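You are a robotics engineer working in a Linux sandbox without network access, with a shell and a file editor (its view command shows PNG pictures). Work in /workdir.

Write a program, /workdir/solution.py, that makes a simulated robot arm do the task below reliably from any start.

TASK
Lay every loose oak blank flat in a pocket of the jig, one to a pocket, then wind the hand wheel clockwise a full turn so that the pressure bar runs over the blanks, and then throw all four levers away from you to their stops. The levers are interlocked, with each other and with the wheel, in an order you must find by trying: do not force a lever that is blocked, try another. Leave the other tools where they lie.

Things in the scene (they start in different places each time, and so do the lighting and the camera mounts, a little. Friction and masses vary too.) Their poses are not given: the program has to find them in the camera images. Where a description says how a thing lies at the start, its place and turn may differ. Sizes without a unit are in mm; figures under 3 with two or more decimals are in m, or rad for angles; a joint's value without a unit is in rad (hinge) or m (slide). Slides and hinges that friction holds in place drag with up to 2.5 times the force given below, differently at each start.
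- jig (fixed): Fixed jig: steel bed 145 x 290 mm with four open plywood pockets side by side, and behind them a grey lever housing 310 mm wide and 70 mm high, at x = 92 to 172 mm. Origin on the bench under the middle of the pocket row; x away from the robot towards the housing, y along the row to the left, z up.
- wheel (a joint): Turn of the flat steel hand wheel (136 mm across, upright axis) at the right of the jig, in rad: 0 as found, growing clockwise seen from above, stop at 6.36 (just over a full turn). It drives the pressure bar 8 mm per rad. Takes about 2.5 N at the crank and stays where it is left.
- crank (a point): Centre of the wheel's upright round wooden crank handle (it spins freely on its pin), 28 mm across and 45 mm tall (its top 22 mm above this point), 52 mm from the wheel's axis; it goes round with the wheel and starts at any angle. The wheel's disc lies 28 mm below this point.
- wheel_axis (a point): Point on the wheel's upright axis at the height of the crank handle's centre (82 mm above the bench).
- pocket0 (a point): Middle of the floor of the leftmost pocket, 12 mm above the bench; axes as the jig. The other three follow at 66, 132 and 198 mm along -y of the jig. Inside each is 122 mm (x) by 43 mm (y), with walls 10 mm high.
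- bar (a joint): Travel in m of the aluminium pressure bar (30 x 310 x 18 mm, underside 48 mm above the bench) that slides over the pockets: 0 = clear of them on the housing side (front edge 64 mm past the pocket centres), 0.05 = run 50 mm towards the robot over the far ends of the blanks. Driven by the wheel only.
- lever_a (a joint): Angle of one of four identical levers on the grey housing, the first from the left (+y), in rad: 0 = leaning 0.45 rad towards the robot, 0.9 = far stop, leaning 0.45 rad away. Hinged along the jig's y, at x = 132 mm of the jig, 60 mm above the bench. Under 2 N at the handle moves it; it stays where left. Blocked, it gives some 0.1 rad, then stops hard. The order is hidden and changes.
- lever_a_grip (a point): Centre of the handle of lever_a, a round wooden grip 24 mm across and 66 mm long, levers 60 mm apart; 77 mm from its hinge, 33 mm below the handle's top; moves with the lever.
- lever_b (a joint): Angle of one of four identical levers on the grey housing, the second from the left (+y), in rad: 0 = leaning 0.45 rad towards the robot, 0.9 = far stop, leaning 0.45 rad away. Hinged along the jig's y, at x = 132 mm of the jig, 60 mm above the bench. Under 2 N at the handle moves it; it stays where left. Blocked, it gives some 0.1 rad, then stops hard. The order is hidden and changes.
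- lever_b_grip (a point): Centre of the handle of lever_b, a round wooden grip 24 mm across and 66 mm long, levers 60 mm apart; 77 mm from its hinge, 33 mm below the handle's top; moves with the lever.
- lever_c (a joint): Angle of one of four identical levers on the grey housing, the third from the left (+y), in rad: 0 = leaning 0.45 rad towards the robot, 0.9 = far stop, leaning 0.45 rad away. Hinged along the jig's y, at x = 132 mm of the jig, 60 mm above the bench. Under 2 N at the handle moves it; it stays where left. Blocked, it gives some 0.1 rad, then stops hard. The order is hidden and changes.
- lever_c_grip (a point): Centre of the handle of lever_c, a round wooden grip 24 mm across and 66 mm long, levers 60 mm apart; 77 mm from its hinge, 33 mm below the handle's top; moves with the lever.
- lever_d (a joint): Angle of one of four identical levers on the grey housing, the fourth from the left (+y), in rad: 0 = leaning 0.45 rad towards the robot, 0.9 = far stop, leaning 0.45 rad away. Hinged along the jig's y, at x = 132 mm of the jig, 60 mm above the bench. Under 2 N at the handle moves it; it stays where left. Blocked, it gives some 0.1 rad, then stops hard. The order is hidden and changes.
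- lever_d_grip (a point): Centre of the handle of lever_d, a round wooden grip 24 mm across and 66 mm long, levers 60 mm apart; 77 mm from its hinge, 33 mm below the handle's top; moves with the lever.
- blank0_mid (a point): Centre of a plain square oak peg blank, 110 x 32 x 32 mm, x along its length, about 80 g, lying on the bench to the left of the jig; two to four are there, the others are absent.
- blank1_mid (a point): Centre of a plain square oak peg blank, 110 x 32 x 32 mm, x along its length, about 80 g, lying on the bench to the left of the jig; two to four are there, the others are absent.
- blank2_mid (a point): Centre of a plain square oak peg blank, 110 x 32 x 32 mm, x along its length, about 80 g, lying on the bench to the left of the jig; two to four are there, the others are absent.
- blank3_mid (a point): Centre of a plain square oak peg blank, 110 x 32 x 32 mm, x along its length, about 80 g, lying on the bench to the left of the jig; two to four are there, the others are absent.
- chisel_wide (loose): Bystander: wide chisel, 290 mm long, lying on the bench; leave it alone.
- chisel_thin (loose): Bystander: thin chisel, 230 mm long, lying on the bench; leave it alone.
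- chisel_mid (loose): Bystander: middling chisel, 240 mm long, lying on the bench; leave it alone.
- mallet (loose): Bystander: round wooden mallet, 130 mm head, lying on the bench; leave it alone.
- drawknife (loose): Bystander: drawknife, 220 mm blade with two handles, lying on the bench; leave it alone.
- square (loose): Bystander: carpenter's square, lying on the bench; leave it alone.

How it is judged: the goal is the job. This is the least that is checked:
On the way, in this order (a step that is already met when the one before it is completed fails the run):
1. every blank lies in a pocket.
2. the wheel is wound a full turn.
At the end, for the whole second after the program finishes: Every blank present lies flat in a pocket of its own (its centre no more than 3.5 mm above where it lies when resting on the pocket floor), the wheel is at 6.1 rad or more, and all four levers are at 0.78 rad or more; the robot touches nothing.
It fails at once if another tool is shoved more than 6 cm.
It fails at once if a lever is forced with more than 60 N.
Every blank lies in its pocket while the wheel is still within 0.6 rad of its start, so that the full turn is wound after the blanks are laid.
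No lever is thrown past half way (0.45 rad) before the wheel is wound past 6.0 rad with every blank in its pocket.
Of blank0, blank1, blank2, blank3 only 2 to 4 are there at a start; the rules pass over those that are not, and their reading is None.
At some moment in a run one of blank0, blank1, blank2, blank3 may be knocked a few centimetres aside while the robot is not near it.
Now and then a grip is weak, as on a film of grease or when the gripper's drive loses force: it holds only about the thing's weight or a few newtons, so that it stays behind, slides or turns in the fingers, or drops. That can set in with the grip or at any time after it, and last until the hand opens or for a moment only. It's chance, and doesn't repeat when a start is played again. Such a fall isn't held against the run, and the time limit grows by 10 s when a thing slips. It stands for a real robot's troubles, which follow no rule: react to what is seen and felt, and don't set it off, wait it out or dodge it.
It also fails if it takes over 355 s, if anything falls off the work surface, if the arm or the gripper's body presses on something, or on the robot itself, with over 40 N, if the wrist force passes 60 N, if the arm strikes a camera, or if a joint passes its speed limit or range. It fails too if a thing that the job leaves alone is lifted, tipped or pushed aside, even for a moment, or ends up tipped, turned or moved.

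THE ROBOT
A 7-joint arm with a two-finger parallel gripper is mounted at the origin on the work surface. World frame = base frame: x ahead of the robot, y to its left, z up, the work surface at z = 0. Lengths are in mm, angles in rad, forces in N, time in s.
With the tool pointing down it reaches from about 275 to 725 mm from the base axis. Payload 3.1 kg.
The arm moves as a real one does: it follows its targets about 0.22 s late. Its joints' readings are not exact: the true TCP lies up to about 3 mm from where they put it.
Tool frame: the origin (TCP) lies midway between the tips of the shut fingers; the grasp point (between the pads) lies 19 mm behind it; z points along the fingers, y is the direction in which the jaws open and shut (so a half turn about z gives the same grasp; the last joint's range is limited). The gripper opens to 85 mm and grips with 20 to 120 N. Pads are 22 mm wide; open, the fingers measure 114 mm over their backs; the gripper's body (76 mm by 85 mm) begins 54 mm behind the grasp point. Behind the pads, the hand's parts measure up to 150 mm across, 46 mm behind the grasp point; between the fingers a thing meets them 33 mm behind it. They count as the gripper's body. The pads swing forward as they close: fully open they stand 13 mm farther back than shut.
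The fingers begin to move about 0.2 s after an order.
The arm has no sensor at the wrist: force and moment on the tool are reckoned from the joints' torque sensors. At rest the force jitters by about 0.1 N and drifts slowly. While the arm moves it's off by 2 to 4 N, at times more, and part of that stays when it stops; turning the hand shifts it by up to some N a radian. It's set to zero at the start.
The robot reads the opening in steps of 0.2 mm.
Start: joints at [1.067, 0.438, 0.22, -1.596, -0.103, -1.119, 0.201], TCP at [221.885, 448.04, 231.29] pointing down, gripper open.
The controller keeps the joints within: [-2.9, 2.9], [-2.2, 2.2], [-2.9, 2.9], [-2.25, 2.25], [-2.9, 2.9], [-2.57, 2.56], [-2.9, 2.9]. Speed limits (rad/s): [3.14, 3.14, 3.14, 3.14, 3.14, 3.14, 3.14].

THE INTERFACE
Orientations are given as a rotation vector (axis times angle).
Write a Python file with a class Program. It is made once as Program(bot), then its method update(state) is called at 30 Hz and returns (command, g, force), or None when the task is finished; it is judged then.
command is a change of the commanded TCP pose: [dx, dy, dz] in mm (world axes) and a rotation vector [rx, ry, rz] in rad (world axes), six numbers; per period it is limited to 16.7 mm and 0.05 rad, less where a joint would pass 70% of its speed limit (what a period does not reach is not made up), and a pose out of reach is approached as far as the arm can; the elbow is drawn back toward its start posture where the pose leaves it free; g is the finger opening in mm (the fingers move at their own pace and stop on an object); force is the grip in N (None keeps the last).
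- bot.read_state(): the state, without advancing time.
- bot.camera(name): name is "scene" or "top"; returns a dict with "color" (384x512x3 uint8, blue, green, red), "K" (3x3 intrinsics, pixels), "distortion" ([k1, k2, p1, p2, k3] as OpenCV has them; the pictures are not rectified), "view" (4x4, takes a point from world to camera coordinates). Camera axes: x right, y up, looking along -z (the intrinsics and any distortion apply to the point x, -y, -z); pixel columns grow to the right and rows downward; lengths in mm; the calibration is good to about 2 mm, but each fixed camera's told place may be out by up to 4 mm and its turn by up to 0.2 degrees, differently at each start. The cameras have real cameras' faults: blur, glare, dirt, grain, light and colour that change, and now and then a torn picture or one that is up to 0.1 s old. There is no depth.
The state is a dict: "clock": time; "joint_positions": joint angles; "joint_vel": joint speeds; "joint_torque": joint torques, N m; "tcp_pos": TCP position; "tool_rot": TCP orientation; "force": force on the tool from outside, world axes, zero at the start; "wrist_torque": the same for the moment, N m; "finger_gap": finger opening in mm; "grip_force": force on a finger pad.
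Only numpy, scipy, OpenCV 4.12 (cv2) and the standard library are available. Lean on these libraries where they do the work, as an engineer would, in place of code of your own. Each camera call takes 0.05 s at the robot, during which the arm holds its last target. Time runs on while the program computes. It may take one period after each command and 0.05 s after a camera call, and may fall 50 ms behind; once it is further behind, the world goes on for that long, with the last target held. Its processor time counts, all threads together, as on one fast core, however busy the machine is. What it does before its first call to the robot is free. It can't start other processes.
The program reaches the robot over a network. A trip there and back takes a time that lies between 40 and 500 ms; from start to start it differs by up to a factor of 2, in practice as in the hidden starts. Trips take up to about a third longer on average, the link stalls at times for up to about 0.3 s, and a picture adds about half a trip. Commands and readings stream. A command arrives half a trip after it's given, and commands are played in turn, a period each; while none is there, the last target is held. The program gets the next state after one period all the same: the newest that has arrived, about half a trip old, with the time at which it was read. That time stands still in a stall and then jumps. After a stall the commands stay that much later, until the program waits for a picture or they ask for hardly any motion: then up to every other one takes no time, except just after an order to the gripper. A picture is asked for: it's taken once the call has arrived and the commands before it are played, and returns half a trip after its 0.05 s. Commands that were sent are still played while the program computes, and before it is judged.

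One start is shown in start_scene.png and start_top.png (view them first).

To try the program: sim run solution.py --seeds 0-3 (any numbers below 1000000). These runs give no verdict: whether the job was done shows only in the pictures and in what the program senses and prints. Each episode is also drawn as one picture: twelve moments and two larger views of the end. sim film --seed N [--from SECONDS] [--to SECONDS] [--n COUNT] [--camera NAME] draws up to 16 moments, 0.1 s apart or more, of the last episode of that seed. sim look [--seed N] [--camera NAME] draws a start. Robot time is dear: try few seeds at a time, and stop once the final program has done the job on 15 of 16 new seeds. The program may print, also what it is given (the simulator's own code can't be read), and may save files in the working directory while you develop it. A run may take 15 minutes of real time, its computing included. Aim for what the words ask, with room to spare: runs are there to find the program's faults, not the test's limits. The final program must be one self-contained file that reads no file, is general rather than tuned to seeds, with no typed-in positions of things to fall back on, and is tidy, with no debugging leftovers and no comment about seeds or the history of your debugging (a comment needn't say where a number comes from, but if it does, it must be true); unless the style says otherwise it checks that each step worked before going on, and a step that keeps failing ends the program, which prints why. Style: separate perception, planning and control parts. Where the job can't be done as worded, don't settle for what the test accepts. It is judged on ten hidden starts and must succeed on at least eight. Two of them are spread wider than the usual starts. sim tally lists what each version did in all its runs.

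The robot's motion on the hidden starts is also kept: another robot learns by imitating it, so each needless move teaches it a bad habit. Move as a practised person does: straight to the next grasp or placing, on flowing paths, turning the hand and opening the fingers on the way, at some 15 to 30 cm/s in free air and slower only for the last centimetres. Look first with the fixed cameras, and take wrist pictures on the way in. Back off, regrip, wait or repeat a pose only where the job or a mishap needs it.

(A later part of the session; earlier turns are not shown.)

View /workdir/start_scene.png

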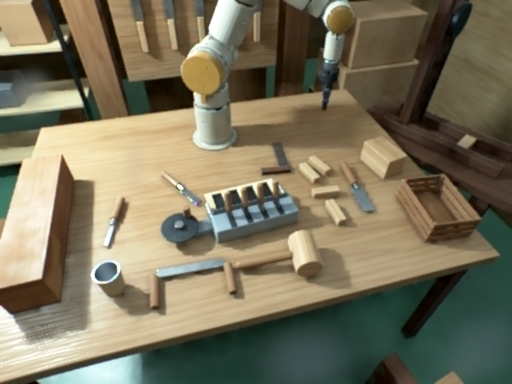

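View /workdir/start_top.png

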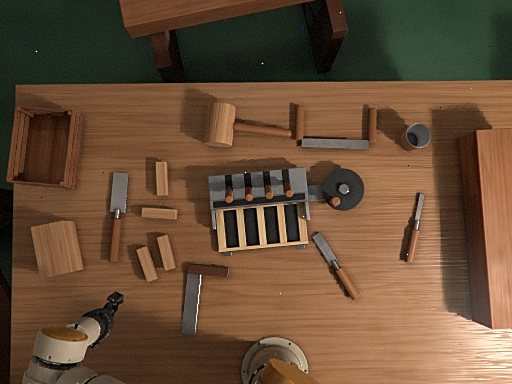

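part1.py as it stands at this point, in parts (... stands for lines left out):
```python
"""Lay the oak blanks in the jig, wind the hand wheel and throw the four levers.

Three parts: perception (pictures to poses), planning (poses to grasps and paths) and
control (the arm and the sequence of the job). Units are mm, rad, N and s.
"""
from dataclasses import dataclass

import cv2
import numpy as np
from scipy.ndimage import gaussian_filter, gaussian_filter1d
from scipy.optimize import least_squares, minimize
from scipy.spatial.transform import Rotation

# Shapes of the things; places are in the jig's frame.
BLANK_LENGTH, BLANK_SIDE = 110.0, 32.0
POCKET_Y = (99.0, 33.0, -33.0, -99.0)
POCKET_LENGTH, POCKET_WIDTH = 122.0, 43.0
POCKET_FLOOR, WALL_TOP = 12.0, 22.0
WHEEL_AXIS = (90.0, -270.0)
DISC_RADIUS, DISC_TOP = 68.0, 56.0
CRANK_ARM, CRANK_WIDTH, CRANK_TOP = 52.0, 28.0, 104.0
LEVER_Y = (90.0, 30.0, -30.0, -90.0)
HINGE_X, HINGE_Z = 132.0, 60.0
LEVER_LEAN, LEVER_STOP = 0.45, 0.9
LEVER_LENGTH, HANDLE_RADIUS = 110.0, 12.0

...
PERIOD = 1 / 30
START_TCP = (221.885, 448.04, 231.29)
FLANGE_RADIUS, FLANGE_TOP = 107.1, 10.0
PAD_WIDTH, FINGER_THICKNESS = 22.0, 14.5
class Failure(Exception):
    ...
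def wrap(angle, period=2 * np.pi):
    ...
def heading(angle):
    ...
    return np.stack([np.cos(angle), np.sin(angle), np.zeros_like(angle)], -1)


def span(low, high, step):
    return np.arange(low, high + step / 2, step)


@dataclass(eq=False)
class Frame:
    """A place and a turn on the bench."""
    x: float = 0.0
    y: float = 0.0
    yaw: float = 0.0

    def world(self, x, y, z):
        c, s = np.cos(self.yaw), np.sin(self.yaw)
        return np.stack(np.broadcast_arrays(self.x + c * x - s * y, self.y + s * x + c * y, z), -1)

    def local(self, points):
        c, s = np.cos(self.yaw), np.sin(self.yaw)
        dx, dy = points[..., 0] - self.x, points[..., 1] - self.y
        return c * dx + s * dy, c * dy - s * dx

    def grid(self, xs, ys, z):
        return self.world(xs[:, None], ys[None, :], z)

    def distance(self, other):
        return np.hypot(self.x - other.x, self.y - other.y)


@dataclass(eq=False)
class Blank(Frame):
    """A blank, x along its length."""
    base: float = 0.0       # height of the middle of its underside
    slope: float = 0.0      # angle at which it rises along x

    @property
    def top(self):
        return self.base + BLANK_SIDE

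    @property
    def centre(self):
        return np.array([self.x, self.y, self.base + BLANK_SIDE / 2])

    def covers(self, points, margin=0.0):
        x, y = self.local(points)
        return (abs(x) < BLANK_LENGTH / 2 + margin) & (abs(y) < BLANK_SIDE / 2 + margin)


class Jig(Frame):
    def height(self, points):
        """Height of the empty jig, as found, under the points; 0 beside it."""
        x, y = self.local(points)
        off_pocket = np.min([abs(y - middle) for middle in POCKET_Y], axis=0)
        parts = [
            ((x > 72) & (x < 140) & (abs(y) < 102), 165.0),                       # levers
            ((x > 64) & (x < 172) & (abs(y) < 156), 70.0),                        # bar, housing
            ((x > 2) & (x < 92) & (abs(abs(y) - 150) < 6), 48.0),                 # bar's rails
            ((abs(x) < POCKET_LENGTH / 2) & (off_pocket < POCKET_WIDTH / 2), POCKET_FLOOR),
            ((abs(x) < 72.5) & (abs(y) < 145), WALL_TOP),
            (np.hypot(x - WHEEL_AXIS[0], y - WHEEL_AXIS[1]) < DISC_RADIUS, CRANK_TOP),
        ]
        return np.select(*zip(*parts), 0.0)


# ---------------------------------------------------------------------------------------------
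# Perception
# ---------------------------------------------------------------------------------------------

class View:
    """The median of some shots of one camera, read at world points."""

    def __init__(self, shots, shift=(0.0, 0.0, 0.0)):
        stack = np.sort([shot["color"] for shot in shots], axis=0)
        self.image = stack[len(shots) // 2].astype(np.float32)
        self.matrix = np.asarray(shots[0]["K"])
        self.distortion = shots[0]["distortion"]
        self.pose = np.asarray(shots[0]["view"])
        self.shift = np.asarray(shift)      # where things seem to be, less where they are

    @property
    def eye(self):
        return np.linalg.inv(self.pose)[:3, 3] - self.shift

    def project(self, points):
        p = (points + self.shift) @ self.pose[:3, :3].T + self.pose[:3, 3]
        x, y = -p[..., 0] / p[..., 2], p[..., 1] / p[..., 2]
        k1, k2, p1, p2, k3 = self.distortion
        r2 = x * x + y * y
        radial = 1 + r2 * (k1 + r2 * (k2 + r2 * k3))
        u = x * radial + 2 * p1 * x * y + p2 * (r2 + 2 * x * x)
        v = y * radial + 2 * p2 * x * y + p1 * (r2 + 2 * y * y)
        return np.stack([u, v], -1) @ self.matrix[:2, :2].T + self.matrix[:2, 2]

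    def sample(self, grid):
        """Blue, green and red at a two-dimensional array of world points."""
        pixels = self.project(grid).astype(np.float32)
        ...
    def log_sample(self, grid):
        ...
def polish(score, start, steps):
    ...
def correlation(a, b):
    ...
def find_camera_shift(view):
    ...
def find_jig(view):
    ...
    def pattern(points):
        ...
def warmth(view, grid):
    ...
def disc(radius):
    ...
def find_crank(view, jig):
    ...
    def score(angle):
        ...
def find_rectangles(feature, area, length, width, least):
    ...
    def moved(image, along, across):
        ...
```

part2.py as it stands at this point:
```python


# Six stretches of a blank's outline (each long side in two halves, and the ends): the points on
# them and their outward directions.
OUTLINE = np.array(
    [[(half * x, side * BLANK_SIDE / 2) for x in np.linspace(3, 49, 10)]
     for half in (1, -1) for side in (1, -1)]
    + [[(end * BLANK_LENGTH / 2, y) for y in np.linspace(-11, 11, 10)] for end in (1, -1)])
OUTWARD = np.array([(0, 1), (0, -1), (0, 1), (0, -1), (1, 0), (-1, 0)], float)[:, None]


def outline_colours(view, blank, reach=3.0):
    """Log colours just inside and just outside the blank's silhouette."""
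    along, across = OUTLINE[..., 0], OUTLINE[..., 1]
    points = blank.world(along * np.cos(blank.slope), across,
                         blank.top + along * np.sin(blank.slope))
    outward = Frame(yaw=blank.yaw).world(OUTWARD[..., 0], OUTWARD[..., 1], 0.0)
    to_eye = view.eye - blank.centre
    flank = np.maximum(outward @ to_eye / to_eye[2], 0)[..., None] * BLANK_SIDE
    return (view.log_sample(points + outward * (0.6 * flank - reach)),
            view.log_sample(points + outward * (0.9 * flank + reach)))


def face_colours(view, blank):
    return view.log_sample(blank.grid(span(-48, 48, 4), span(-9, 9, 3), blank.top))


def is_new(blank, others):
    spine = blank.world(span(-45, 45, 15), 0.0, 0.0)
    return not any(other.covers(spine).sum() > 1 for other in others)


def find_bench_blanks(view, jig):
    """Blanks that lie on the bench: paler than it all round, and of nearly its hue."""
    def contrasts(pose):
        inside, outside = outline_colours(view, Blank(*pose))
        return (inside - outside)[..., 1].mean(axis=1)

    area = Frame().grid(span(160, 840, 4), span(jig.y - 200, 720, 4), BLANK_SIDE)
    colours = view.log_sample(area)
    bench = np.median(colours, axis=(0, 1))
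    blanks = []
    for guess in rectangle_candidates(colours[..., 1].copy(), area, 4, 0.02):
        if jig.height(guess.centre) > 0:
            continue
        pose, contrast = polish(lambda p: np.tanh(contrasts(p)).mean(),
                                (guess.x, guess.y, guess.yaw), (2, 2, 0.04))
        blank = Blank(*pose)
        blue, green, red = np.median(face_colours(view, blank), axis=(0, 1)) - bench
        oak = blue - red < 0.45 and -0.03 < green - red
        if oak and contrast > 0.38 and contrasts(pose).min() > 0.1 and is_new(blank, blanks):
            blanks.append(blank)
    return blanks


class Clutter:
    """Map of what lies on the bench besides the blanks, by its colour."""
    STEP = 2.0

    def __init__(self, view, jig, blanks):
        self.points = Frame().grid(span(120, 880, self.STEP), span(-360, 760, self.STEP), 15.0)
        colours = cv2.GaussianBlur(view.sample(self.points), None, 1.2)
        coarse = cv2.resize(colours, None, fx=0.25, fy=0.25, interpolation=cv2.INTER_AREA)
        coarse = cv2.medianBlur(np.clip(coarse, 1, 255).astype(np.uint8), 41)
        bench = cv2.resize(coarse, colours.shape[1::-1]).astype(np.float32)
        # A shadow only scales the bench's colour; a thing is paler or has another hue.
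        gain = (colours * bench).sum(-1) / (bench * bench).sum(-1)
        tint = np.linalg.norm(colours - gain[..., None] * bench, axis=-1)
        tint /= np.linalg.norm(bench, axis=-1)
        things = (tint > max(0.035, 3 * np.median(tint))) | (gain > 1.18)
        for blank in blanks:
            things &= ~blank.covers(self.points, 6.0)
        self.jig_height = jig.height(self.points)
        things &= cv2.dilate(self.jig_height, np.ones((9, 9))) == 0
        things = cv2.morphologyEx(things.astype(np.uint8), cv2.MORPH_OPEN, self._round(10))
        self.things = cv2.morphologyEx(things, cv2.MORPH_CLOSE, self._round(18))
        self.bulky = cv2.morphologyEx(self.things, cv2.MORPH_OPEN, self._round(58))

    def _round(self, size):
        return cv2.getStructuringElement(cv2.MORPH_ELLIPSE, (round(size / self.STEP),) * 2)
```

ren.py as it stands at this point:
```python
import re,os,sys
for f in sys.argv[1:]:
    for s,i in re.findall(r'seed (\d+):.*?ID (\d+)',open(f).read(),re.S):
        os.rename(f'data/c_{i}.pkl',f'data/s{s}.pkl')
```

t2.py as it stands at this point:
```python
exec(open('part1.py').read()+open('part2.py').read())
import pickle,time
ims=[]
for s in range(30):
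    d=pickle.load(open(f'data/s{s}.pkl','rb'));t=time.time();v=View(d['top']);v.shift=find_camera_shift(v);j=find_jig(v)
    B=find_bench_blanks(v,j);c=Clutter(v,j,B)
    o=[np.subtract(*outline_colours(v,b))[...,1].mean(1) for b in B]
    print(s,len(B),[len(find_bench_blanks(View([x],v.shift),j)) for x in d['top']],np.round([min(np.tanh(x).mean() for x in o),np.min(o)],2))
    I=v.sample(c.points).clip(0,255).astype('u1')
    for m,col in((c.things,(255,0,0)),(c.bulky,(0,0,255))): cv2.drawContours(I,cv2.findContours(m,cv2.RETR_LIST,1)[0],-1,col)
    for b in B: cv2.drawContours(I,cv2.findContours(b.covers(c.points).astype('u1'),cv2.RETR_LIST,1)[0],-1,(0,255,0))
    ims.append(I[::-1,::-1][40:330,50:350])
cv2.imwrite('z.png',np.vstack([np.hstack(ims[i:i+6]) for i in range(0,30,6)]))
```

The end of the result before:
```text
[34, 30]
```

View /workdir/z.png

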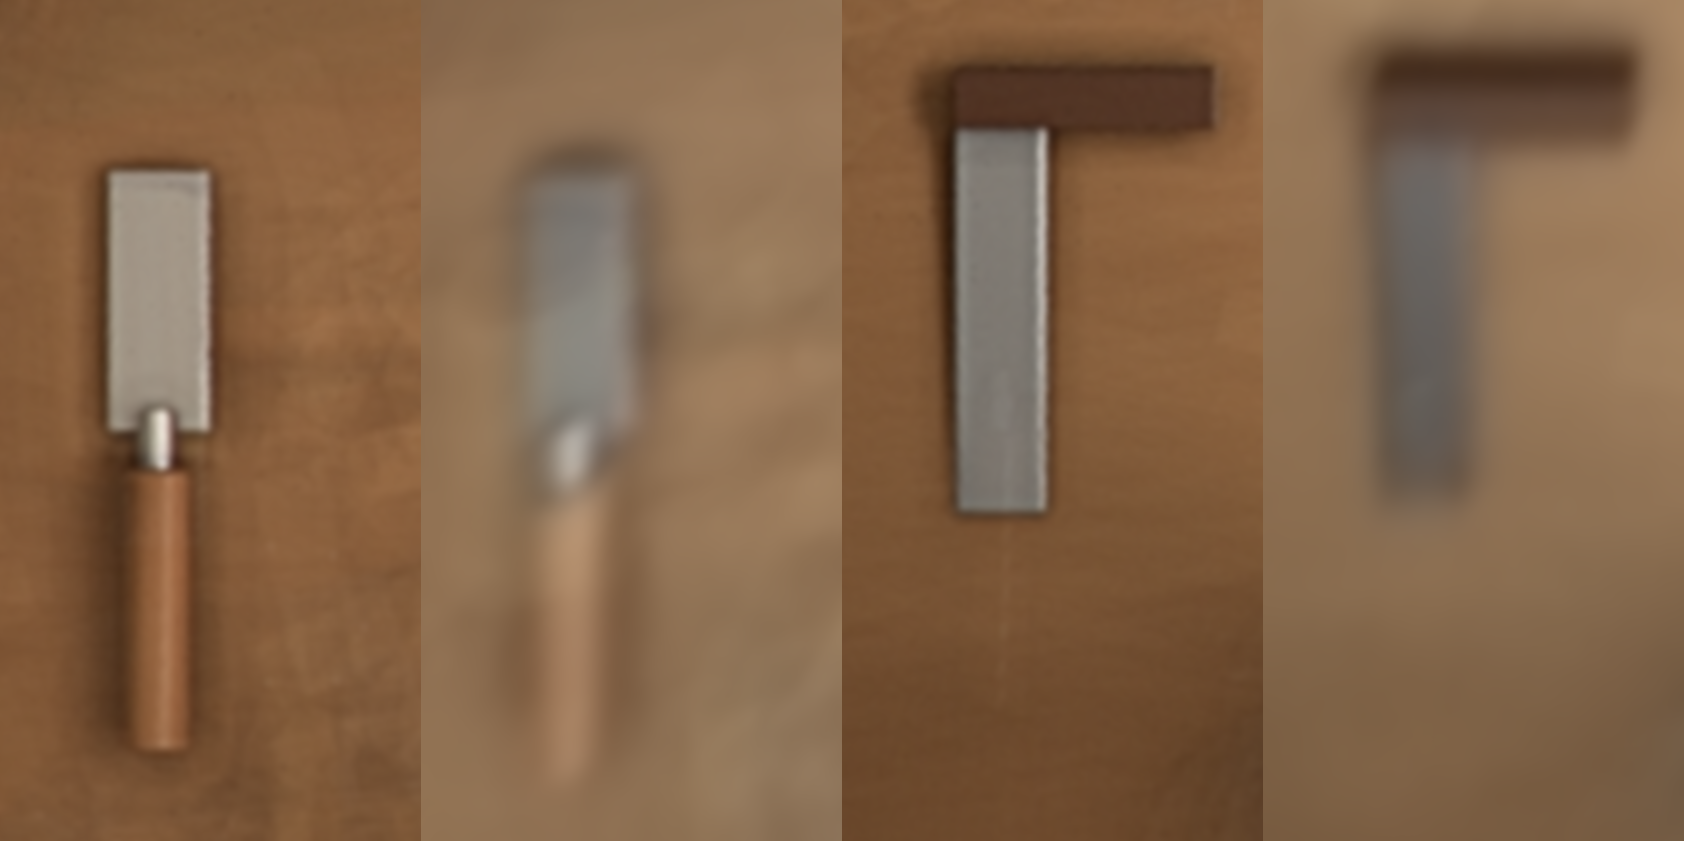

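```bash
cd /workdir; python3 - <<'E'
a=open('part1.py').read();b=open('part2.py').read()
i=a.index('@dataclass(eq=False)\nclass Blank');j=a.index('# -----')
a=a[:i]+'''@dataclass(eq=False)
class Box(Frame):
    """An obstacle that stands on the bench."""
    length: float = 0.0
    width: float = 0.0
    top: float = 0.0

    def side_distance(self, points):
        """Distance of the points from the box as seen from above; negative inside."""
        x, y = self.local(points)
        dx, dy = abs(x) - self.length / 2, abs(y) - self.width / 2
        return np.where((dx > 0) & (dy > 0), np.hypot(dx, dy), np.maximum(dx, dy))

    def clearance(self, points):
        return np.maximum(self.side_distance(points), points[..., 2] - self.top)


@dataclass(eq=False)
class Blank(Box):
    """A blank, x along its length; top is the height of the middle of its upper face."""
    length: float = BLANK_LENGTH
    width: float = BLANK_SIDE
    top: float = BLANK_SIDE
    slope: float = 0.0      # angle at which it rises along x

    @property
    def centre(self):
        return np.array([self.x, self.y, self.top - BLANK_SIDE / 2])


class Jig(Frame):
    def boxes(self):
        """The empty jig as it is found."""
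        walls = [self.box(0, y, 145, 23, WALL_TOP) for y in (-132, -66, 0, 66, 132)]
        walls += [self.box(x, 0, 12, 290, WALL_TOP) for x in (-67, 67)]
        rails = [self.box(47, y, 90, 12, 48) for y in (-150, 150)]
        bed = self.box(0, 0, 145, 290, POCKET_FLOOR)
        bar_and_housing = self.box(118, 0, 108, 310, 70)
        levers = self.box(106, 0, 68, 204, 165)
        wheel = self.box(*WHEEL_AXIS, 2 * DISC_RADIUS, 2 * DISC_RADIUS, CRANK_TOP)
        return walls + rails + [bed, bar_and_housing, levers, wheel]

    def seat(self, blank):
        """The pocket nearest to the blank, and the blank's offset from its middle."""
        x, y = self.local(blank.centre)
        pocket = int(np.argmin(abs(y - np.array(POCKET_Y))))
        return pocket, np.array([x, y - POCKET_Y[pocket]])

    def holds(self, blank, slack=1.0):
        """Whether the blank lies within the walls of a pocket."""
        x, y = abs(self.seat(blank)[1])
        skew = abs(np.sin(blank.yaw - self.yaw)) * BLANK_LENGTH / 2
        return (x < (POCKET_LENGTH - BLANK_LENGTH) / 2 + slack
                and y + skew < (POCKET_WIDTH - BLANK_SIDE) / 2 + slack)


def ground(boxes, points):
    """Height of the highest box under each point."""
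    return np.max([np.where(box.side_distance(points) < 0, box.top, 0.0) for box in boxes], axis=0)


'''+a[j:]
a=a.replace('''    def distance(self, other):''','''    def box(self, x, y, length, width, top):
        return Box(*self.world(x, y, 0.0)[:2], self.yaw, length, width, top)

    def reversed(self):
        return replace(self, yaw=self.yaw + np.pi)

    def distance(self, other):''').replace('import dataclass','import dataclass, replace').replace(', gaussian_filter1d','').replace('DISC_RADIUS, DISC_TOP = 68.0, 56.0','DISC_RADIUS = 68.0')
a=a.replace('''    @property
    def centre(self):''','''    def reversed(self):
        return replace(self, yaw=self.yaw + np.pi, slope=-self.slope)

    @property
    def centre(self):''')
b=b[:b.index('class Clutter')].replace('other.covers(spine).sum()','(other.side_distance(spine) < 0).sum()')
b=b.replace('''rectangle_candidates(colours[..., 1].copy(), area, 4, 0.02):
        if jig.height(guess.centre) > 0:''','''find_rectangles(colours[..., 1], area, BLANK_LENGTH, BLANK_SIDE, 0.02):
        if ground(jig.boxes(), Blank(*guess).centre) > 0:''').replace(''',
                                (guess.x, guess.y, guess.yaw), (2''',', guess, (2')
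open('solution.py','w').write(a+b)
E
cat >> solution.py <<'E'
def find_tools(view, jig):
    """Boxes around the tools that can lie among the blanks: wide chisel, square and mallet."""
    xs, ys = span(60, 960, 4), span(jig.y - 60, 760, 4)
    bench = np.median(view.sample(Frame().grid(xs, ys, 0.0)), axis=(0, 1))

    def steel(grid):
        colours = view.sample(grid) / bench
        return np.tanh(colours[..., 0] - colours[..., 2])

    def pale(grid):
        return view.log_sample(grid)[..., 1]

    def best_rectangle(feature, length, width, z, least):
        along, rim = np.linspace(-0.44, 0.44, 20)[:, None], np.array([-3.0, 3.0])

        def contrast(pose):
            frame = Frame(*pose)
            edges = [frame.world(along * length, s * (width / 2 + rim), z) for s in (1, -1)]
            edges += [frame.world(s * (length / 2 + rim), along * width, z) for s in (1, -1)]
            steps = -np.diff(feature(np.concatenate(edges))).reshape(4, -1).mean(axis=1)
            return (steps.mean() + steps.min()) / 2

        area = Frame().grid(xs, ys, z)
        guesses = [guess for guess in find_rectangles(feature(area), area, length, width, 0.0)
                   if ground(jig.boxes(), np.array(guess)) == 0]
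        fits = [polish(contrast, guess, (2, 2, 0.03)) for guess in guesses[:3]]
        pose, score = max(fits, key=lambda fit: fit[1], default=(None, 0.0))
        return Frame(*pose) if score > least else None

    def patch(frame, x, y):
        return frame.grid(span(x - 6, x + 6, 2), span(y - 6, y + 6, 2), 15.0)

    boxes = []
    blade = best_rectangle(steel, 130, 50, 12.0, 0.15)
    if blade:
        chisel = max(blade, blade.reversed(), key=lambda f: steel(patch(f, -76, 0)).mean())
        boxes += [chisel.box(0, 0, 130, 50, 16), chisel.box(-70, 0, 36, 20, 24),
                  chisel.box(-155, 0, 140, 28, 28)]
    blade = best_rectangle(steel, 190, 45, 10.0, 0.1)
    if blade:
        square = min(blade, blade.reversed(), key=lambda f: (pale(patch(f, 111, -60))
                                                             - pale(patch(f, 70, -60))).mean())
        boxes += [square.box(0, 0, 190, 45, 12), square.box(111, -42, 32, 130, 22)]
    head = best_rectangle(pale, 128, 76, 60.0, 0.12)
    if head:
        boxes += [head.box(0, 0, 134, 90, 90)]
    return boxes


def resting(blank, boxes):
    """The blank at the height and slope at which it comes to rest on the boxes."""
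    xs = span(-52, 52, 4)
    floor = ground(boxes, blank.grid(xs, span(-12, 12, 6), 0.0)).max(axis=1)
    slopes = span(-0.6, 0.6, 0.02)
    heights = (floor - np.tan(slopes)[:, None] * xs).max(axis=1)
    best = np.argmin(heights + abs(slopes))
    return replace(blank, top=heights[best] + BLANK_SIDE, slope=slopes[best])


def find_jig_blanks(view, empty, jig, oak, known):
    return []


def has_moved(before, after, blank):
    """Whether two views of one camera differ where the blank was."""
    def detail(view, margin):
        grid = blank.grid(span(-66 - margin, 66 + margin, 2), span(-28 - margin, 28 + margin, 2),
                          blank.top - 8)
        green = view.log_sample(grid)[..., 1]
        return cv2.GaussianBlur(green, None, 1) - cv2.GaussianBlur(green, None, 4)

    template = detail(before, 20)[10:-10, 10:-10]
    match = cv2.matchTemplate(detail(after, 40), template, cv2.TM_CCOEFF_NORMED)
    in_place = match[19:22, 19:22].max()
    DBG('moved?', round(float(in_place), 2), round(float(match.max()), 2))
    return in_place < max(0.45, match.max() - 0.05)


# ---------------------------------------------------------------------------------------------
# Planning
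# ---------------------------------------------------------------------------------------------
# A hand pose is (x, y, z, yaw, pitch): the fingers point down, the jaws close across the
# direction yaw, and pitch swings the fingertips out in that direction.

FAST, NEAR, SLOW, CREEP = 280.0, 110.0, 45.0, 13.0
ACCELERATION = 800.0
TURN_LENGTH = 220.0         # mm of path that a radian of turn counts for
TRAVEL_HEIGHT = 105.0
LEVER_CLEAR_HEIGHT = 200.0
PUSH_RADIUS, PUSH_PITCH = 96.0, 0.3


def hand_pose(point, yaw, pitch=0.0):
    return np.array([*point, yaw, pitch])


def at_height(pose, z):
    return np.array([pose[0], pose[1], z, pose[3], pose[4]])


def hand_rotation(pose):
    return Rotation.from_euler("ZYX", [pose[3], -pose[4], np.pi])


def path_lengths(poses):
    steps = np.diff(poses, axis=0)
    return np.maximum(np.linalg.norm(steps[:, :3], axis=1),
                      TURN_LENGTH * np.linalg.norm(steps[:, 3:], axis=1))


def timed(poses, limits):
    """One pose a period along a finely sampled path, within its speed limits."""
    keep = np.append(True, path_lengths(poses) > 1e-6)
    poses, speed = poses[keep], np.array(limits, float)[keep]
    if len(poses) < 3:
        return poses[-1:]
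    lengths = path_lengths(poses)
    tangents = np.diff(poses[:, :3], axis=0) / lengths[:, None]
    bend = 2 * np.linalg.norm(np.diff(tangents, axis=0), axis=1) / (lengths[1:] + lengths[:-1])
    speed = np.minimum(speed, np.r_[0, np.sqrt(ACCELERATION / (bend + 1e-9)), 0])
    for i, length in enumerate(lengths):
        speed[i + 1] = min(speed[i + 1], (speed[i] ** 2 + 2 * ACCELERATION * length) ** 0.5)
    for i, length in reversed(list(enumerate(lengths))):
        speed[i] = min(speed[i], (speed[i + 1] ** 2 + 2 * ACCELERATION * length) ** 0.5)
    times = np.append(0, np.cumsum(2 * lengths / (speed[1:] + speed[:-1])))
    ticks = np.linspace(0, times[-1], int(times[-1] / PERIOD) + 2)[1:]
    return np.stack([np.interp(ticks, times, column) for column in poses.T], axis=1)


def trajectory(start, legs):
    """Poses along legs of (end pose, speed, distance over which the corner there is rounded)."""
    corners = np.array([start] + [leg[0] for leg in legs])
    lengths = np.maximum(path_lengths(corners), 1e-9)
    poses, limits = [corners[0]], [0.0]
    for i, (corner, speed, rounding) in enumerate(legs):
        entry = leave = corner
        if i + 1 < len(legs):
            entry = corner + (corners[i] - corner) * min(rounding / lengths[i], 0.5 if i else 1)
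            leave = corner + (corners[i + 2] - corner) * min(rounding / lengths[i + 1], 0.5)
        u = np.linspace(0, 1, 16)[1:, None]
        poses += list(np.linspace(poses[-1], entry, int(lengths[i]) + 6)[1:])
        poses += list((1 - u) ** 2 * entry + 2 * u * (1 - u) * corner + u ** 2 * leave)
        limits += [speed] * (len(poses) - len(limits))
    return timed(np.array(poses), limits)


def transfer(jig, start, end, height, rounding=30.0):
    """Legs up from start, across at the given height and round the levers, to above end."""
    def hits_levers(points):
        x, y = jig.local(np.concatenate([np.linspace(a, b, 30)
                                         for a, b in zip(points, points[1:])]))
        return ((x > 28) & (x < 230) & (abs(y) < 178)).any()

    left, right = jig.world(0, 195, 0.0)[:2], jig.world(0, -195, 0.0)[:2]
    for vias in ([], [left], [right], [left, right], [right, left]):
        points = np.array([start[:2], *vias, end[:2]])
        if not hits_levers(points):
            break
    else:
        points, height = np.array([start[:2], end[:2]]), max(height, LEVER_CLEAR_HEIGHT)
    done = np.append(0, np.cumsum(np.linalg.norm(np.diff(points, axis=0), axis=1) + 1e-6))
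    done /= done[-1]
    first, last = at_height(start, max(height, start[2])), at_height(end, max(height, end[2]))
    legs = []
    for point, share in zip(points, done):
        pose = np.append(point, (first + share * (last - first))[2:])
        legs.append((pose, FAST, 60.0 if 0 < share < 1 else rounding))
    return legs


def travel_height(start, end, obstacles):
    """Height of the fingertips at which they, and a blank in them, clear what is on the way."""
    line = np.linspace(start[:3], end[:3], 30)
    tops = [box.top for box in obstacles if box.side_distance(line).min() < 65]
    return max([TRAVEL_HEIGHT] + [top + 45 for top in tops])


def lookout(pose):
    """A pose near the given one in which the arm hides neither the jig nor the blanks."""
    azimuth = np.clip(np.arctan2(pose[1], pose[0]), -0.7, 0.9)
    return hand_pose(heading(azimuth) * 310 + [0, 0, 210], np.clip(pose[3], -1.0, 1.6))


@dataclass(eq=False)
class Grasp:
    blank: Blank        # turned so that its x axis will point away from the robot in the pocket
    along: float        # offsets of the hand from the blank's centre
    across: float
    depth: float        # of the fingertips below the blank's top
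    opening: float
    clearance: float
    cost: float

    @property
    def pose(self):
        blank = self.blank
        c, s = np.cos(blank.slope), np.sin(blank.slope)
        point = blank.world(self.along * c + self.depth * s, self.across,
                            blank.top + self.along * s - self.depth * c)
        return hand_pose(point, blank.yaw, blank.slope)

    def placing(self, jig, pocket):
        """The hand pose that holds the blank just above the floor of the pocket."""
        z = POCKET_FLOOR + 2.0 + BLANK_SIDE - self.depth
        return hand_pose(jig.world(self.along, POCKET_Y[pocket], z), jig.yaw)


def plan_grasp(blank, obstacles, hand_yaw):
    """The grasp nearest to a centred, deep and wide open one that leaves the hand room."""
    options = np.meshgrid(span(-36, 12, 6), span(-6, 6, 1.5), (18.0, 12.0), span(40, 56, 4))
    along, across, depth, opening = (option.reshape(-1, 1) for option in options)
    # A finger's outline, as distance outside its pad's face and height above the tips.
    outline = [(0, 2), (7, 2), (FINGER_THICKNESS, 2), (20, 38), (33, 50), (42, 66)]
    x, side, out, up = np.array([(x, side, *point) for point in outline for side in (1, -1)
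                                 for x in (-PAD_WIDTH / 2, 0, PAD_WIDTH / 2)]).T
    play = (opening - BLANK_SIDE) / 2 - abs(across)
    azimuth = np.arctan2(blank.y, blank.x)
    near = [box for box in obstacles if box.side_distance(blank.centre) < 110]
    grasps = []
    for turned in (blank, blank.reversed()):
        turned = replace(turned, yaw=azimuth + wrap(turned.yaw - azimuth))
        if abs(turned.yaw - azimuth) > 2.35:        # beyond the last joint's range
            continue
        c, s = np.cos(turned.slope), np.sin(turned.slope)
        points = turned.world((along + x) * c - (up - depth) * s,
                              across + side * (opening / 2 + out),
                              turned.top + (along + x) * s + (up - depth) * c)
        room = points[..., 2]
        for box in near:
            room = np.minimum(room, box.clearance(points))
        room = room.min(axis=1, keepdims=True)
        cost = (np.maximum(9 - room, 0) ** 2 + np.maximum(9 - play, 0) ** 2 + 1000 * (play < 3)
                + (along / 12) ** 2 + 0.2 * abs(across) + 0.5 * (18 - depth) + 0.1 * (56 - opening)
                + 1.5 * (abs(turned.yaw) + abs(turned.yaw - hand_yaw)))
        best = cost.argmin()
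        values = (along, across, depth, opening, np.minimum(room, play), cost)
        grasps.append(Grasp(turned, *(float(value[best, 0]) for value in values)))
    return min(grasps, key=lambda grasp: grasp.cost)


def crank_pose(jig, angle):
    """The hand on the crank; it leans where the far side of the wheel is near its reach."""
    axis = jig.world(*WHEEL_AXIS, CRANK_TOP - 27)
    pitch = np.clip((np.hypot(*axis[:2]) + CRANK_ARM - 670) / 400, 0.0, 0.4)
    return hand_pose(axis + CRANK_ARM * heading(angle), np.arctan2(axis[1], axis[0]), pitch)


def lever_pose(jig, lever, angle):
    """The hand with the front edge of its shut fingertips on a lever that stands at the angle."""
    c, s = np.cos(angle - LEVER_LEAN), np.sin(angle - LEVER_LEAN)
    x = HINGE_X + PUSH_RADIUS * s - HANDLE_RADIUS * c - PAD_WIDTH / 2 * np.cos(PUSH_PITCH)
    z = HINGE_Z + PUSH_RADIUS * c + HANDLE_RADIUS * s - PAD_WIDTH / 2 * np.sin(PUSH_PITCH)
    # While the lever leans more than the fingers, the rim of its handle meets them first.
    x -= (LEVER_LENGTH - PUSH_RADIUS) * max(LEVER_LEAN - angle - PUSH_PITCH, 0.0)
    return hand_pose(jig.world(x, LEVER_Y[lever], z), jig.yaw, PUSH_PITCH)


def arc(pose_at, stages):
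    """Poses through the stages of (first angle, last angle, speed) of a turning handle."""
    angles = [np.linspace(a, b, int(abs(b - a) * 100) + 4) for a, b, _ in stages]
    limits = np.repeat([stage[2] for stage in stages], [len(part) for part in angles])
    return timed(np.array([pose_at(angle) for angle in np.concatenate(angles)]), limits)


# ---------------------------------------------------------------------------------------------
# Control
# ---------------------------------------------------------------------------------------------

GRIP = 20.0     # gentle, so that a blank that meets an edge slides in the fingers


class Arm:
    """Motions of the arm and the gripper, as generators of one command a period."""

    def __init__(self, state):
        self.state = state
        self.stale = 0      # periods since the last new reading
        x_axis = Rotation.from_rotvec(state["tool_rot"]).apply([1, 0, 0])
        self.target = hand_pose(START_TCP, np.arctan2(x_axis[1], x_axis[0]))
        self.opening = 85.0

    def sense(self, state):
        self.stale = self.stale + 1 if state["clock"] == self.state["clock"] else 0
        self.state = state

    @property
    def position(self):
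        return np.asarray(self.state["tcp_pos"])

    @property
    def force(self):
        return np.asarray(self.state["force"])

    @property
    def gap(self):
        return self.state["finger_gap"]

    def command(self, pose):
        turn = hand_rotation(pose) * hand_rotation(self.target).inv()
        change = np.append(pose[:3] - self.target[:3], turn.as_rotvec())
        self.target = pose
        return change, self.opening, GRIP

    def follow(self, poses, alarm=None, feeling=False):
        """Runs through the poses and returns None, or stops and returns what the alarm raises.

        When feeling its way, the arm does not go on without fresh readings.
        """
        for pose in poses:
            while feeling and self.stale > 1:
                yield self.command(self.target)
            raised = alarm and alarm()
            if raised:
                return raised
            yield self.command(pose)
        return None

    def move(self, legs, alarm=None, feeling=False):
        return (yield from self.follow(trajectory(self.target, legs), alarm, feeling))

    def wait(self, done, seconds):
        """Holds still until done() is true or the time is up; returns done()."""
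        deadline = self.state["clock"] + seconds
        while not done() and self.state["clock"] < deadline:
            yield self.command(self.target)
        return done()

    def arrive(self, tolerance, alarm=None):
        """Lets the arm catch up with its target; returns what the alarm raises meanwhile."""
        def raised():
            return alarm and alarm()

        yield from self.wait(
            lambda: raised() or np.linalg.norm(self.position - self.target[:3]) < tolerance, 0.9)
        return raised()

    def recoil(self, offset):
        """Takes the target back at once to the given offset from where the hand is."""
        goal = np.append(self.position + offset, self.target[3:])
        count = int(np.linalg.norm(goal - self.target) / 6) + 2
        yield from self.follow(np.linspace(self.target, goal, count)[1:])

    def set_fingers(self, opening):
        self.opening = opening
        yield self.command(self.target)

    def gripped(self, width):
        """Waits for the closing fingers; tells whether they hold a thing of about that width."""
        gaps = []

        def stopped():
            if not self.stale:
                gaps.append(self.gap)
            return len(gaps) > 3 and np.ptp(gaps[-4:]) < 0.7 and self.gap < width + 4

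        yield from self.wait(stopped, 1.5)
        return abs(self.gap - width) < 4

    def resistance(self, direction, limit):
        """An alarm for a force against the direction that has grown by the limit from now."""
        base = self.force
        return lambda: (base - self.force) @ direction > limit


class Workbench:
    """What the cameras have shown of the jig, the crank, the tools and the blanks."""

    def __init__(self, bot):
        self.bot = bot
        self.shift = np.zeros(3)
        for _ in range(3):
            view = self.top_view(3)
            view.shift = self.shift = find_camera_shift(View(view.shots))
            self.jig = find_jig(view)
            self.loose = find_bench_blanks(view, self.jig) if self.jig else []
            self.crank = find_crank(view, self.jig) if self.jig else None
            if self.loose and self.crank is not None:
                break
        else:
            raise Failure("the top camera does not show the jig, its crank and the blanks")
        self.side = self.side_view()
        self.empty = view
        self.oak = np.exp(np.median([face_colours(view, blank) for blank in self.loose],
                                    axis=(0, 1, 2))) - 10
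        self.tools = find_tools(view, self.jig)
        self.count = len(self.loose)
        self.laid = {}      # blanks by pocket

    def top_view(self, shots=1):
        return View([self.bot.camera("top") for _ in range(shots)], self.shift)

    def side_view(self):
        return View([self.bot.camera("scene")])

    def obstacles(self, but):
        blanks = self.loose + list(self.laid.values())
        return self.jig.boxes() + self.tools + [blank for blank in blanks if blank is not but]

    def glance(self):
        """Updates the blanks on the bench; one that the arm may hide stays where it was seen."""
        side = self.side_view()
        seen = find_bench_blanks(self.top_view(), self.jig)
        hidden = sorted((blank for blank in self.loose if is_new(blank, seen)),
                        key=lambda blank: -min(map(blank.distance, seen), default=0.0))
        hidden = hidden[:max(len(self.loose) - len(seen), 0)]
        DBG('glance', len(seen), len(hidden))
        self.loose = seen + hidden
        if not hidden:
            self.side = side


class Job:
    """The steps of the job, each checked before the next."""

    def __init__(self, bot, arm):
        self.arm = arm
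        self.bench = Workbench(bot)
        self.jig = self.bench.jig

    def run(self):
        yield from self.lay_blanks()
        yield from self.wind_wheel()
        yield from self.throw_levers()

    def lay_blanks(self):
        bench, arm = self.bench, self.arm
        while bench.loose:
            grasps = {blank: plan_grasp(blank, bench.obstacles(blank), arm.target[3])
                      for blank in bench.loose}
            blank = min(grasps, key=lambda b: grasps[b].cost + 0.05 * b.distance(self.jig))
            free = [pocket for pocket in range(len(POCKET_Y)) if pocket not in bench.laid]
            pocket = free[:len(bench.loose)][-1]
            bench.loose.remove(blank)
            DBG(grasps[blank], pocket)
            mishap = ((yield from self.pick(grasps[blank]))
                      or (yield from self.place(grasps[blank], pocket)))
            if mishap:
                raise Failure(mishap)

    def pick(self, grasp):
        """Takes hold of a blank; returns what went wrong, or None."""
        arm, bench = self.arm, self.bench
        pose = grasp.pose
        above = at_height(pose, pose[2] + grasp.depth + 28)
        legs = transfer(self.jig, arm.target, above, travel_height(arm.target, pose, bench.tools))
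        path = trajectory(arm.target, legs + [(above, FAST, 0)])
        yield from arm.follow(path[:len(path) // 3])
        arm.opening = grasp.opening
        yield from arm.follow(path[len(path) // 3:])
        if has_moved(bench.side, bench.side_view(), grasp.blank):
            DBG("the blank has moved")
        tight = grasp.clearance < 7
        yield from arm.arrive(1.2 if tight else 8.0)
        touch = arm.resistance([0, 0, -1], 8.0)
        if ((yield from arm.move([(pose, 25 if tight else NEAR, 0)], touch, feeling=True))
                or (yield from arm.arrive(5.0, touch))):
            yield from arm.recoil([0, 0, 8])
            return "the fingers met something beside the blank"
        yield from arm.set_fingers(0.0)
        bench.top_view()
        if not (yield from arm.gripped(BLANK_SIDE)):
            return "the fingers closed on no blank"
        return None

    def place(self, grasp, pocket):
        """Carries the blank in the hand to a pocket; returns what went wrong, or None."""
        arm, bench = self.arm, self.bench
        pose = grasp.placing(self.jig, pocket)
        legs = transfer(self.jig, arm.target, pose, travel_height(arm.target, pose, bench.tools))
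        legs += [(at_height(pose, pose[2] + 22), FAST, 0), (pose, SLOW, 0)]
        if (yield from arm.move(legs, lambda: arm.gap < 24)):
            return "the blank slipped from the fingers"
        yield from arm.arrive(2.0)
        yield from arm.set_fingers(46.0)
        bench.laid[pocket] = self.jig.box(0, POCKET_Y[pocket], 110, 32, 44)
        bench.glance()
        yield from arm.wait(lambda: arm.gap > 40, 1.0)
        return None

    def wind_wheel(self):
        arm, jig, angle = self.arm, self.jig, self.bench.crank
        pose = crank_pose(jig, angle)
        above = at_height(pose, CRANK_TOP + 15)
        yield from arm.move(transfer(jig, arm.target, above, CRANK_TOP + 35) + [(above, FAST, 0)])
        self.bench.top_view()
        yield from arm.move([(pose, NEAR, 0)])
        yield from arm.arrive(3.0)
        yield from arm.set_fingers(0.0)
        DBG('crank', (yield from arm.gripped(CRANK_WIDTH)))
        yield from arm.follow(arc(lambda a: crank_pose(jig, angle - a), [(0, 6.0, 80), (6.0, 6.3, 25)]),
                              lambda: np.linalg.norm(arm.force) > 40)
        yield from arm.arrive(1.0)
        yield from arm.set_fingers(48.0)
        yield from arm.wait(lambda: arm.gap > 40, 1.0)

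    def throw_levers(self):
        arm, jig = self.arm, self.jig
        pose = lever_pose(jig, 3, -0.06)
        ready = lever_pose(jig, 3, -0.06)
        ready[:3] -= 25 * heading(jig.yaw)
        via = hand_pose(jig.world(30, -170, ready[2]), *ready[3:])
        path = trajectory(arm.target, [(at_height(arm.target, ready[2]), FAST, 25), (via, FAST, 50), (ready, FAST, 15), (pose, NEAR, 0)])
        yield from arm.follow(path[:15])
        arm.opening = 0.0
        yield from arm.follow(path[15:])
        DBG('crank after', self.bench.crank, find_crank(self.bench.top_view(), jig))
        left, lever = [0, 1, 2, 3], 3
        while left:
            for lever in sorted(left, key=lambda other: abs(other - lever)):
                pose = lever_pose(jig, lever, -0.06)
                if np.linalg.norm(pose - arm.target) > 1:
                    y = jig.local(arm.target)[1]
                    yield from arm.move([(hand_pose(jig.world(42, y, pose[2]), *pose[3:]), FAST, 15),
                                         (hand_pose(jig.world(42, LEVER_Y[lever], pose[2]), *pose[3:]), FAST, 15), (pose, SLOW, 0)])
                yield from arm.arrive(2.0)
                DBG('lever', lever)
                alarm = arm.resistance(heading(jig.yaw) * .9 + [0, 0, .4], 10)
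                at = lambda a: lever_pose(jig, lever, a)
                if (yield from arm.follow(arc(at, [(-.06, .22, CREEP)]), alarm, True)):
                    yield from arm.recoil(-8 * heading(jig.yaw))
                    DBG('blocked')
                    continue
                yield from arm.follow(arc(at, [(.22, .8, NEAR), (.8, .92, CREEP)]), alarm, True)
                DBG('thrown', (yield from arm.arrive(1.0, alarm)))
                yield from arm.recoil(-8 * heading(jig.yaw))
                left.remove(lever)
                break
            else:
                raise Failure("all blocked")


class Program:
    def __init__(self, bot):
        self.bot = bot
        self.arm = None
        self.steps = None

    def update(self, state):
        try:
            if self.steps is None:
                self.arm = Arm(state)
                self.steps = Job(self.bot, self.arm).run()
            self.arm.sense(state)
            return next(self.steps, None)
        except Failure as failure:
            print(f"Stopped: {failure}.")
            return None
E
sed -i 's/^        stack = np.sort(\[shot/        self.shots = shots\n&/' solution.py
cat > harness.py <<'E'

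import pickle as _pk, time as _time, re as _re
np.set_printoptions(suppress=True,precision=2,linewidth=160)
_L={'st':[],'pics':[],'t':0,'ev':[]}
def DBG(*a):
    s=_re.sub(r'np.float64|(?<=\.\d\d)\d+','',' '.join(map(str,a)));print('%.1f'%_L['t'],s);_L['ev'].append((_L['t'],s))
class _Bot:
    def __init__(s,b): s.b=b
    def read_state(s): return s.b.read_state()
    def camera(s,n):
        import sys
        f=sys._getframe();names=[]
        while f: names.append(f.f_code.co_name);f=f.f_back
        x=s.b.camera(n);_L['pics'].append((_L['t'],n,x,names[1:7]));return x
_P=Program
class Program(_P):
    def __init__(s,bot): super().__init__(_Bot(bot))
    def update(s,st):
        _L['t']=st['clock'];c=None
        try:
            c=super().update(st)
            g=s.steps;names=[]
            while g is not None and hasattr(g,'gi_code'): names.append(g.gi_code.co_name);g=g.gi_yieldfrom
            _L['st'].append((st,s.arm.target.copy(),s.arm.opening,'/'.join(names[1:])))
        finally:
            n='%06d'%(int(abs(_L['pics'][0][2]['view'][0][3])*1e5)%1000000)
            if len(_L['st'])==1: print('ID',n);s.f=open('/workdir/data/r_%s.pkl'%n,'wb');s.k=0
            _pk.dump((_L['st'][-1],_L['pics'][s.k:]),s.f);s.k=len(_L['pics']);s.f.flush()
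        return c
E
cat > go.sh <<'E'
#!/bin/bash
# go.sh seeds [fault-injection file] [log prefix]
cat solution.py harness.py $2 > dev.py
sim run dev.py --seeds $1 > last.log; cat last.log
python3 - <<P
import re,os
for s,i in re.findall(r'seed (\d+):.*?ID (\d+)',open('last.log').read(),re.S): os.rename(f'data/r_{i}.pkl',f'data/${3:-run}{s}.pkl')
P
E
chmod +x go.sh
cat > lib.py <<'E'
import pickle,time
def DBG(*a): print(*a)
exec(open('/workdir/solution.py').read())
np.set_printoptions(suppress=True,precision=2,linewidth=170)
def load(n):
    f=open(f'/workdir/data/{n}.pkl','rb');S=[];P=[]
    try:
        while 1: s,p=pickle.load(f);S.append(s);P+=p
    except EOFError: return S,P
def draw(I,g,b,col):
    m=(b.side_distance(g)<0).astype('u1');cv2.drawContours(I,cv2.findContours(m,1,1)[0],-1,col)
def sheet(ims,n,f='z.png'):
    ims=[np.clip(i,0,255).astype('u1') for i in ims]
    while len(ims)%n: ims.append(ims[0]*0)
    cv2.imwrite(f,np.vstack([np.hstack(ims[i:i+n]) for i in range(0,len(ims),n)]))
E
cat > t2.py <<'E'
from lib import *
ims=[]
for s in range(30):
    d=pickle.load(open(f'data/s{s}.pkl','rb'));v=View(d['top']);v.shift=find_camera_shift(v);j=find_jig(v)
    B=find_bench_blanks(v,j);t=time.time();T=find_tools(v,j);t1=time.time()
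    G=[plan_grasp(b,j.boxes()+T+[o for o in B if o is not b],0) for b in B]
    print(s,len(T),'%.2f %.2f'%(t1-t,time.time()-t1),[(g.along,g.across,g.depth,g.opening,round(g.clearance,1)) for g in G if g.clearance<9 or g.along or g.across])
    g=Frame().grid(-span(-900,-150,2.5),-span(-680,-50,2.2),15.);I=v.sample(g).clip(0,255).astype('u1')
    for b in T: draw(I,g,b,(255,0,0))
    ims.append(I)
sheet(ims,6)
E
python3 t2.py
```

View /workdir/z.png

```text
0 6 0.22 0.01 [(0.0, 1.5, 18.0, 56.0, 9.8)]
1 6 0.28 0.01 []
2 6 0.25 0.01 [(6.0, 0.0, 18.0, 56.0, 11.1)]
3 6 0.24 0.00 []
4 6 0.24 0.01 [(-36.0, -3.0, 18.0, 56.0, -5.0)]
5 6 0.21 0.01 []
6 6 0.23 0.00 []
7 6 0.24 0.00 []
8 6 0.21 0.01 []
9 6 0.28 0.02 [(-36.0, 4.5, 18.0, 56.0, -33.6)]
10 6 0.27 0.00 []
11 6 0.25 0.01 []
12 6 0.23 0.01 []
13 6 0.22 0.01 []
14 6 0.24 0.01 [(-24.0, -4.5, 18.0, 56.0, 7.5), (12.0, -1.5, 18.0, 52.0, 8.1)]
15 6 0.23 0.00 []
16 6 0.25 0.01 [(-6.0, 0.0, 18.0, 56.0, 11.5)]
17 6 0.23 0.00 []
18 6 0.23 0.01 []
19 6 0.21 0.01 []
20 6 0.22 0.00 []
21 6 0.24 0.00 []
22 6 0.23 0.00 [(0.0, 0.0, 18.0, 56.0, 9.0)]
23 6 0.23 0.01 []
24 6 0.21 0.01 [(-36.0, 4.5, 18.0, 56.0, 7.2)]
25 6 0.23 0.01 []
26 6 0.21 0.01 []
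27 6 0.22 0.01 [(0.0, 0.0, 18.0, 48.0, 7.5)]
28 6 0.22 0.01 []
29 6 0.22 0.00 [(-36.0, -3.0, 12.0, 44.0, -20.3)]
```

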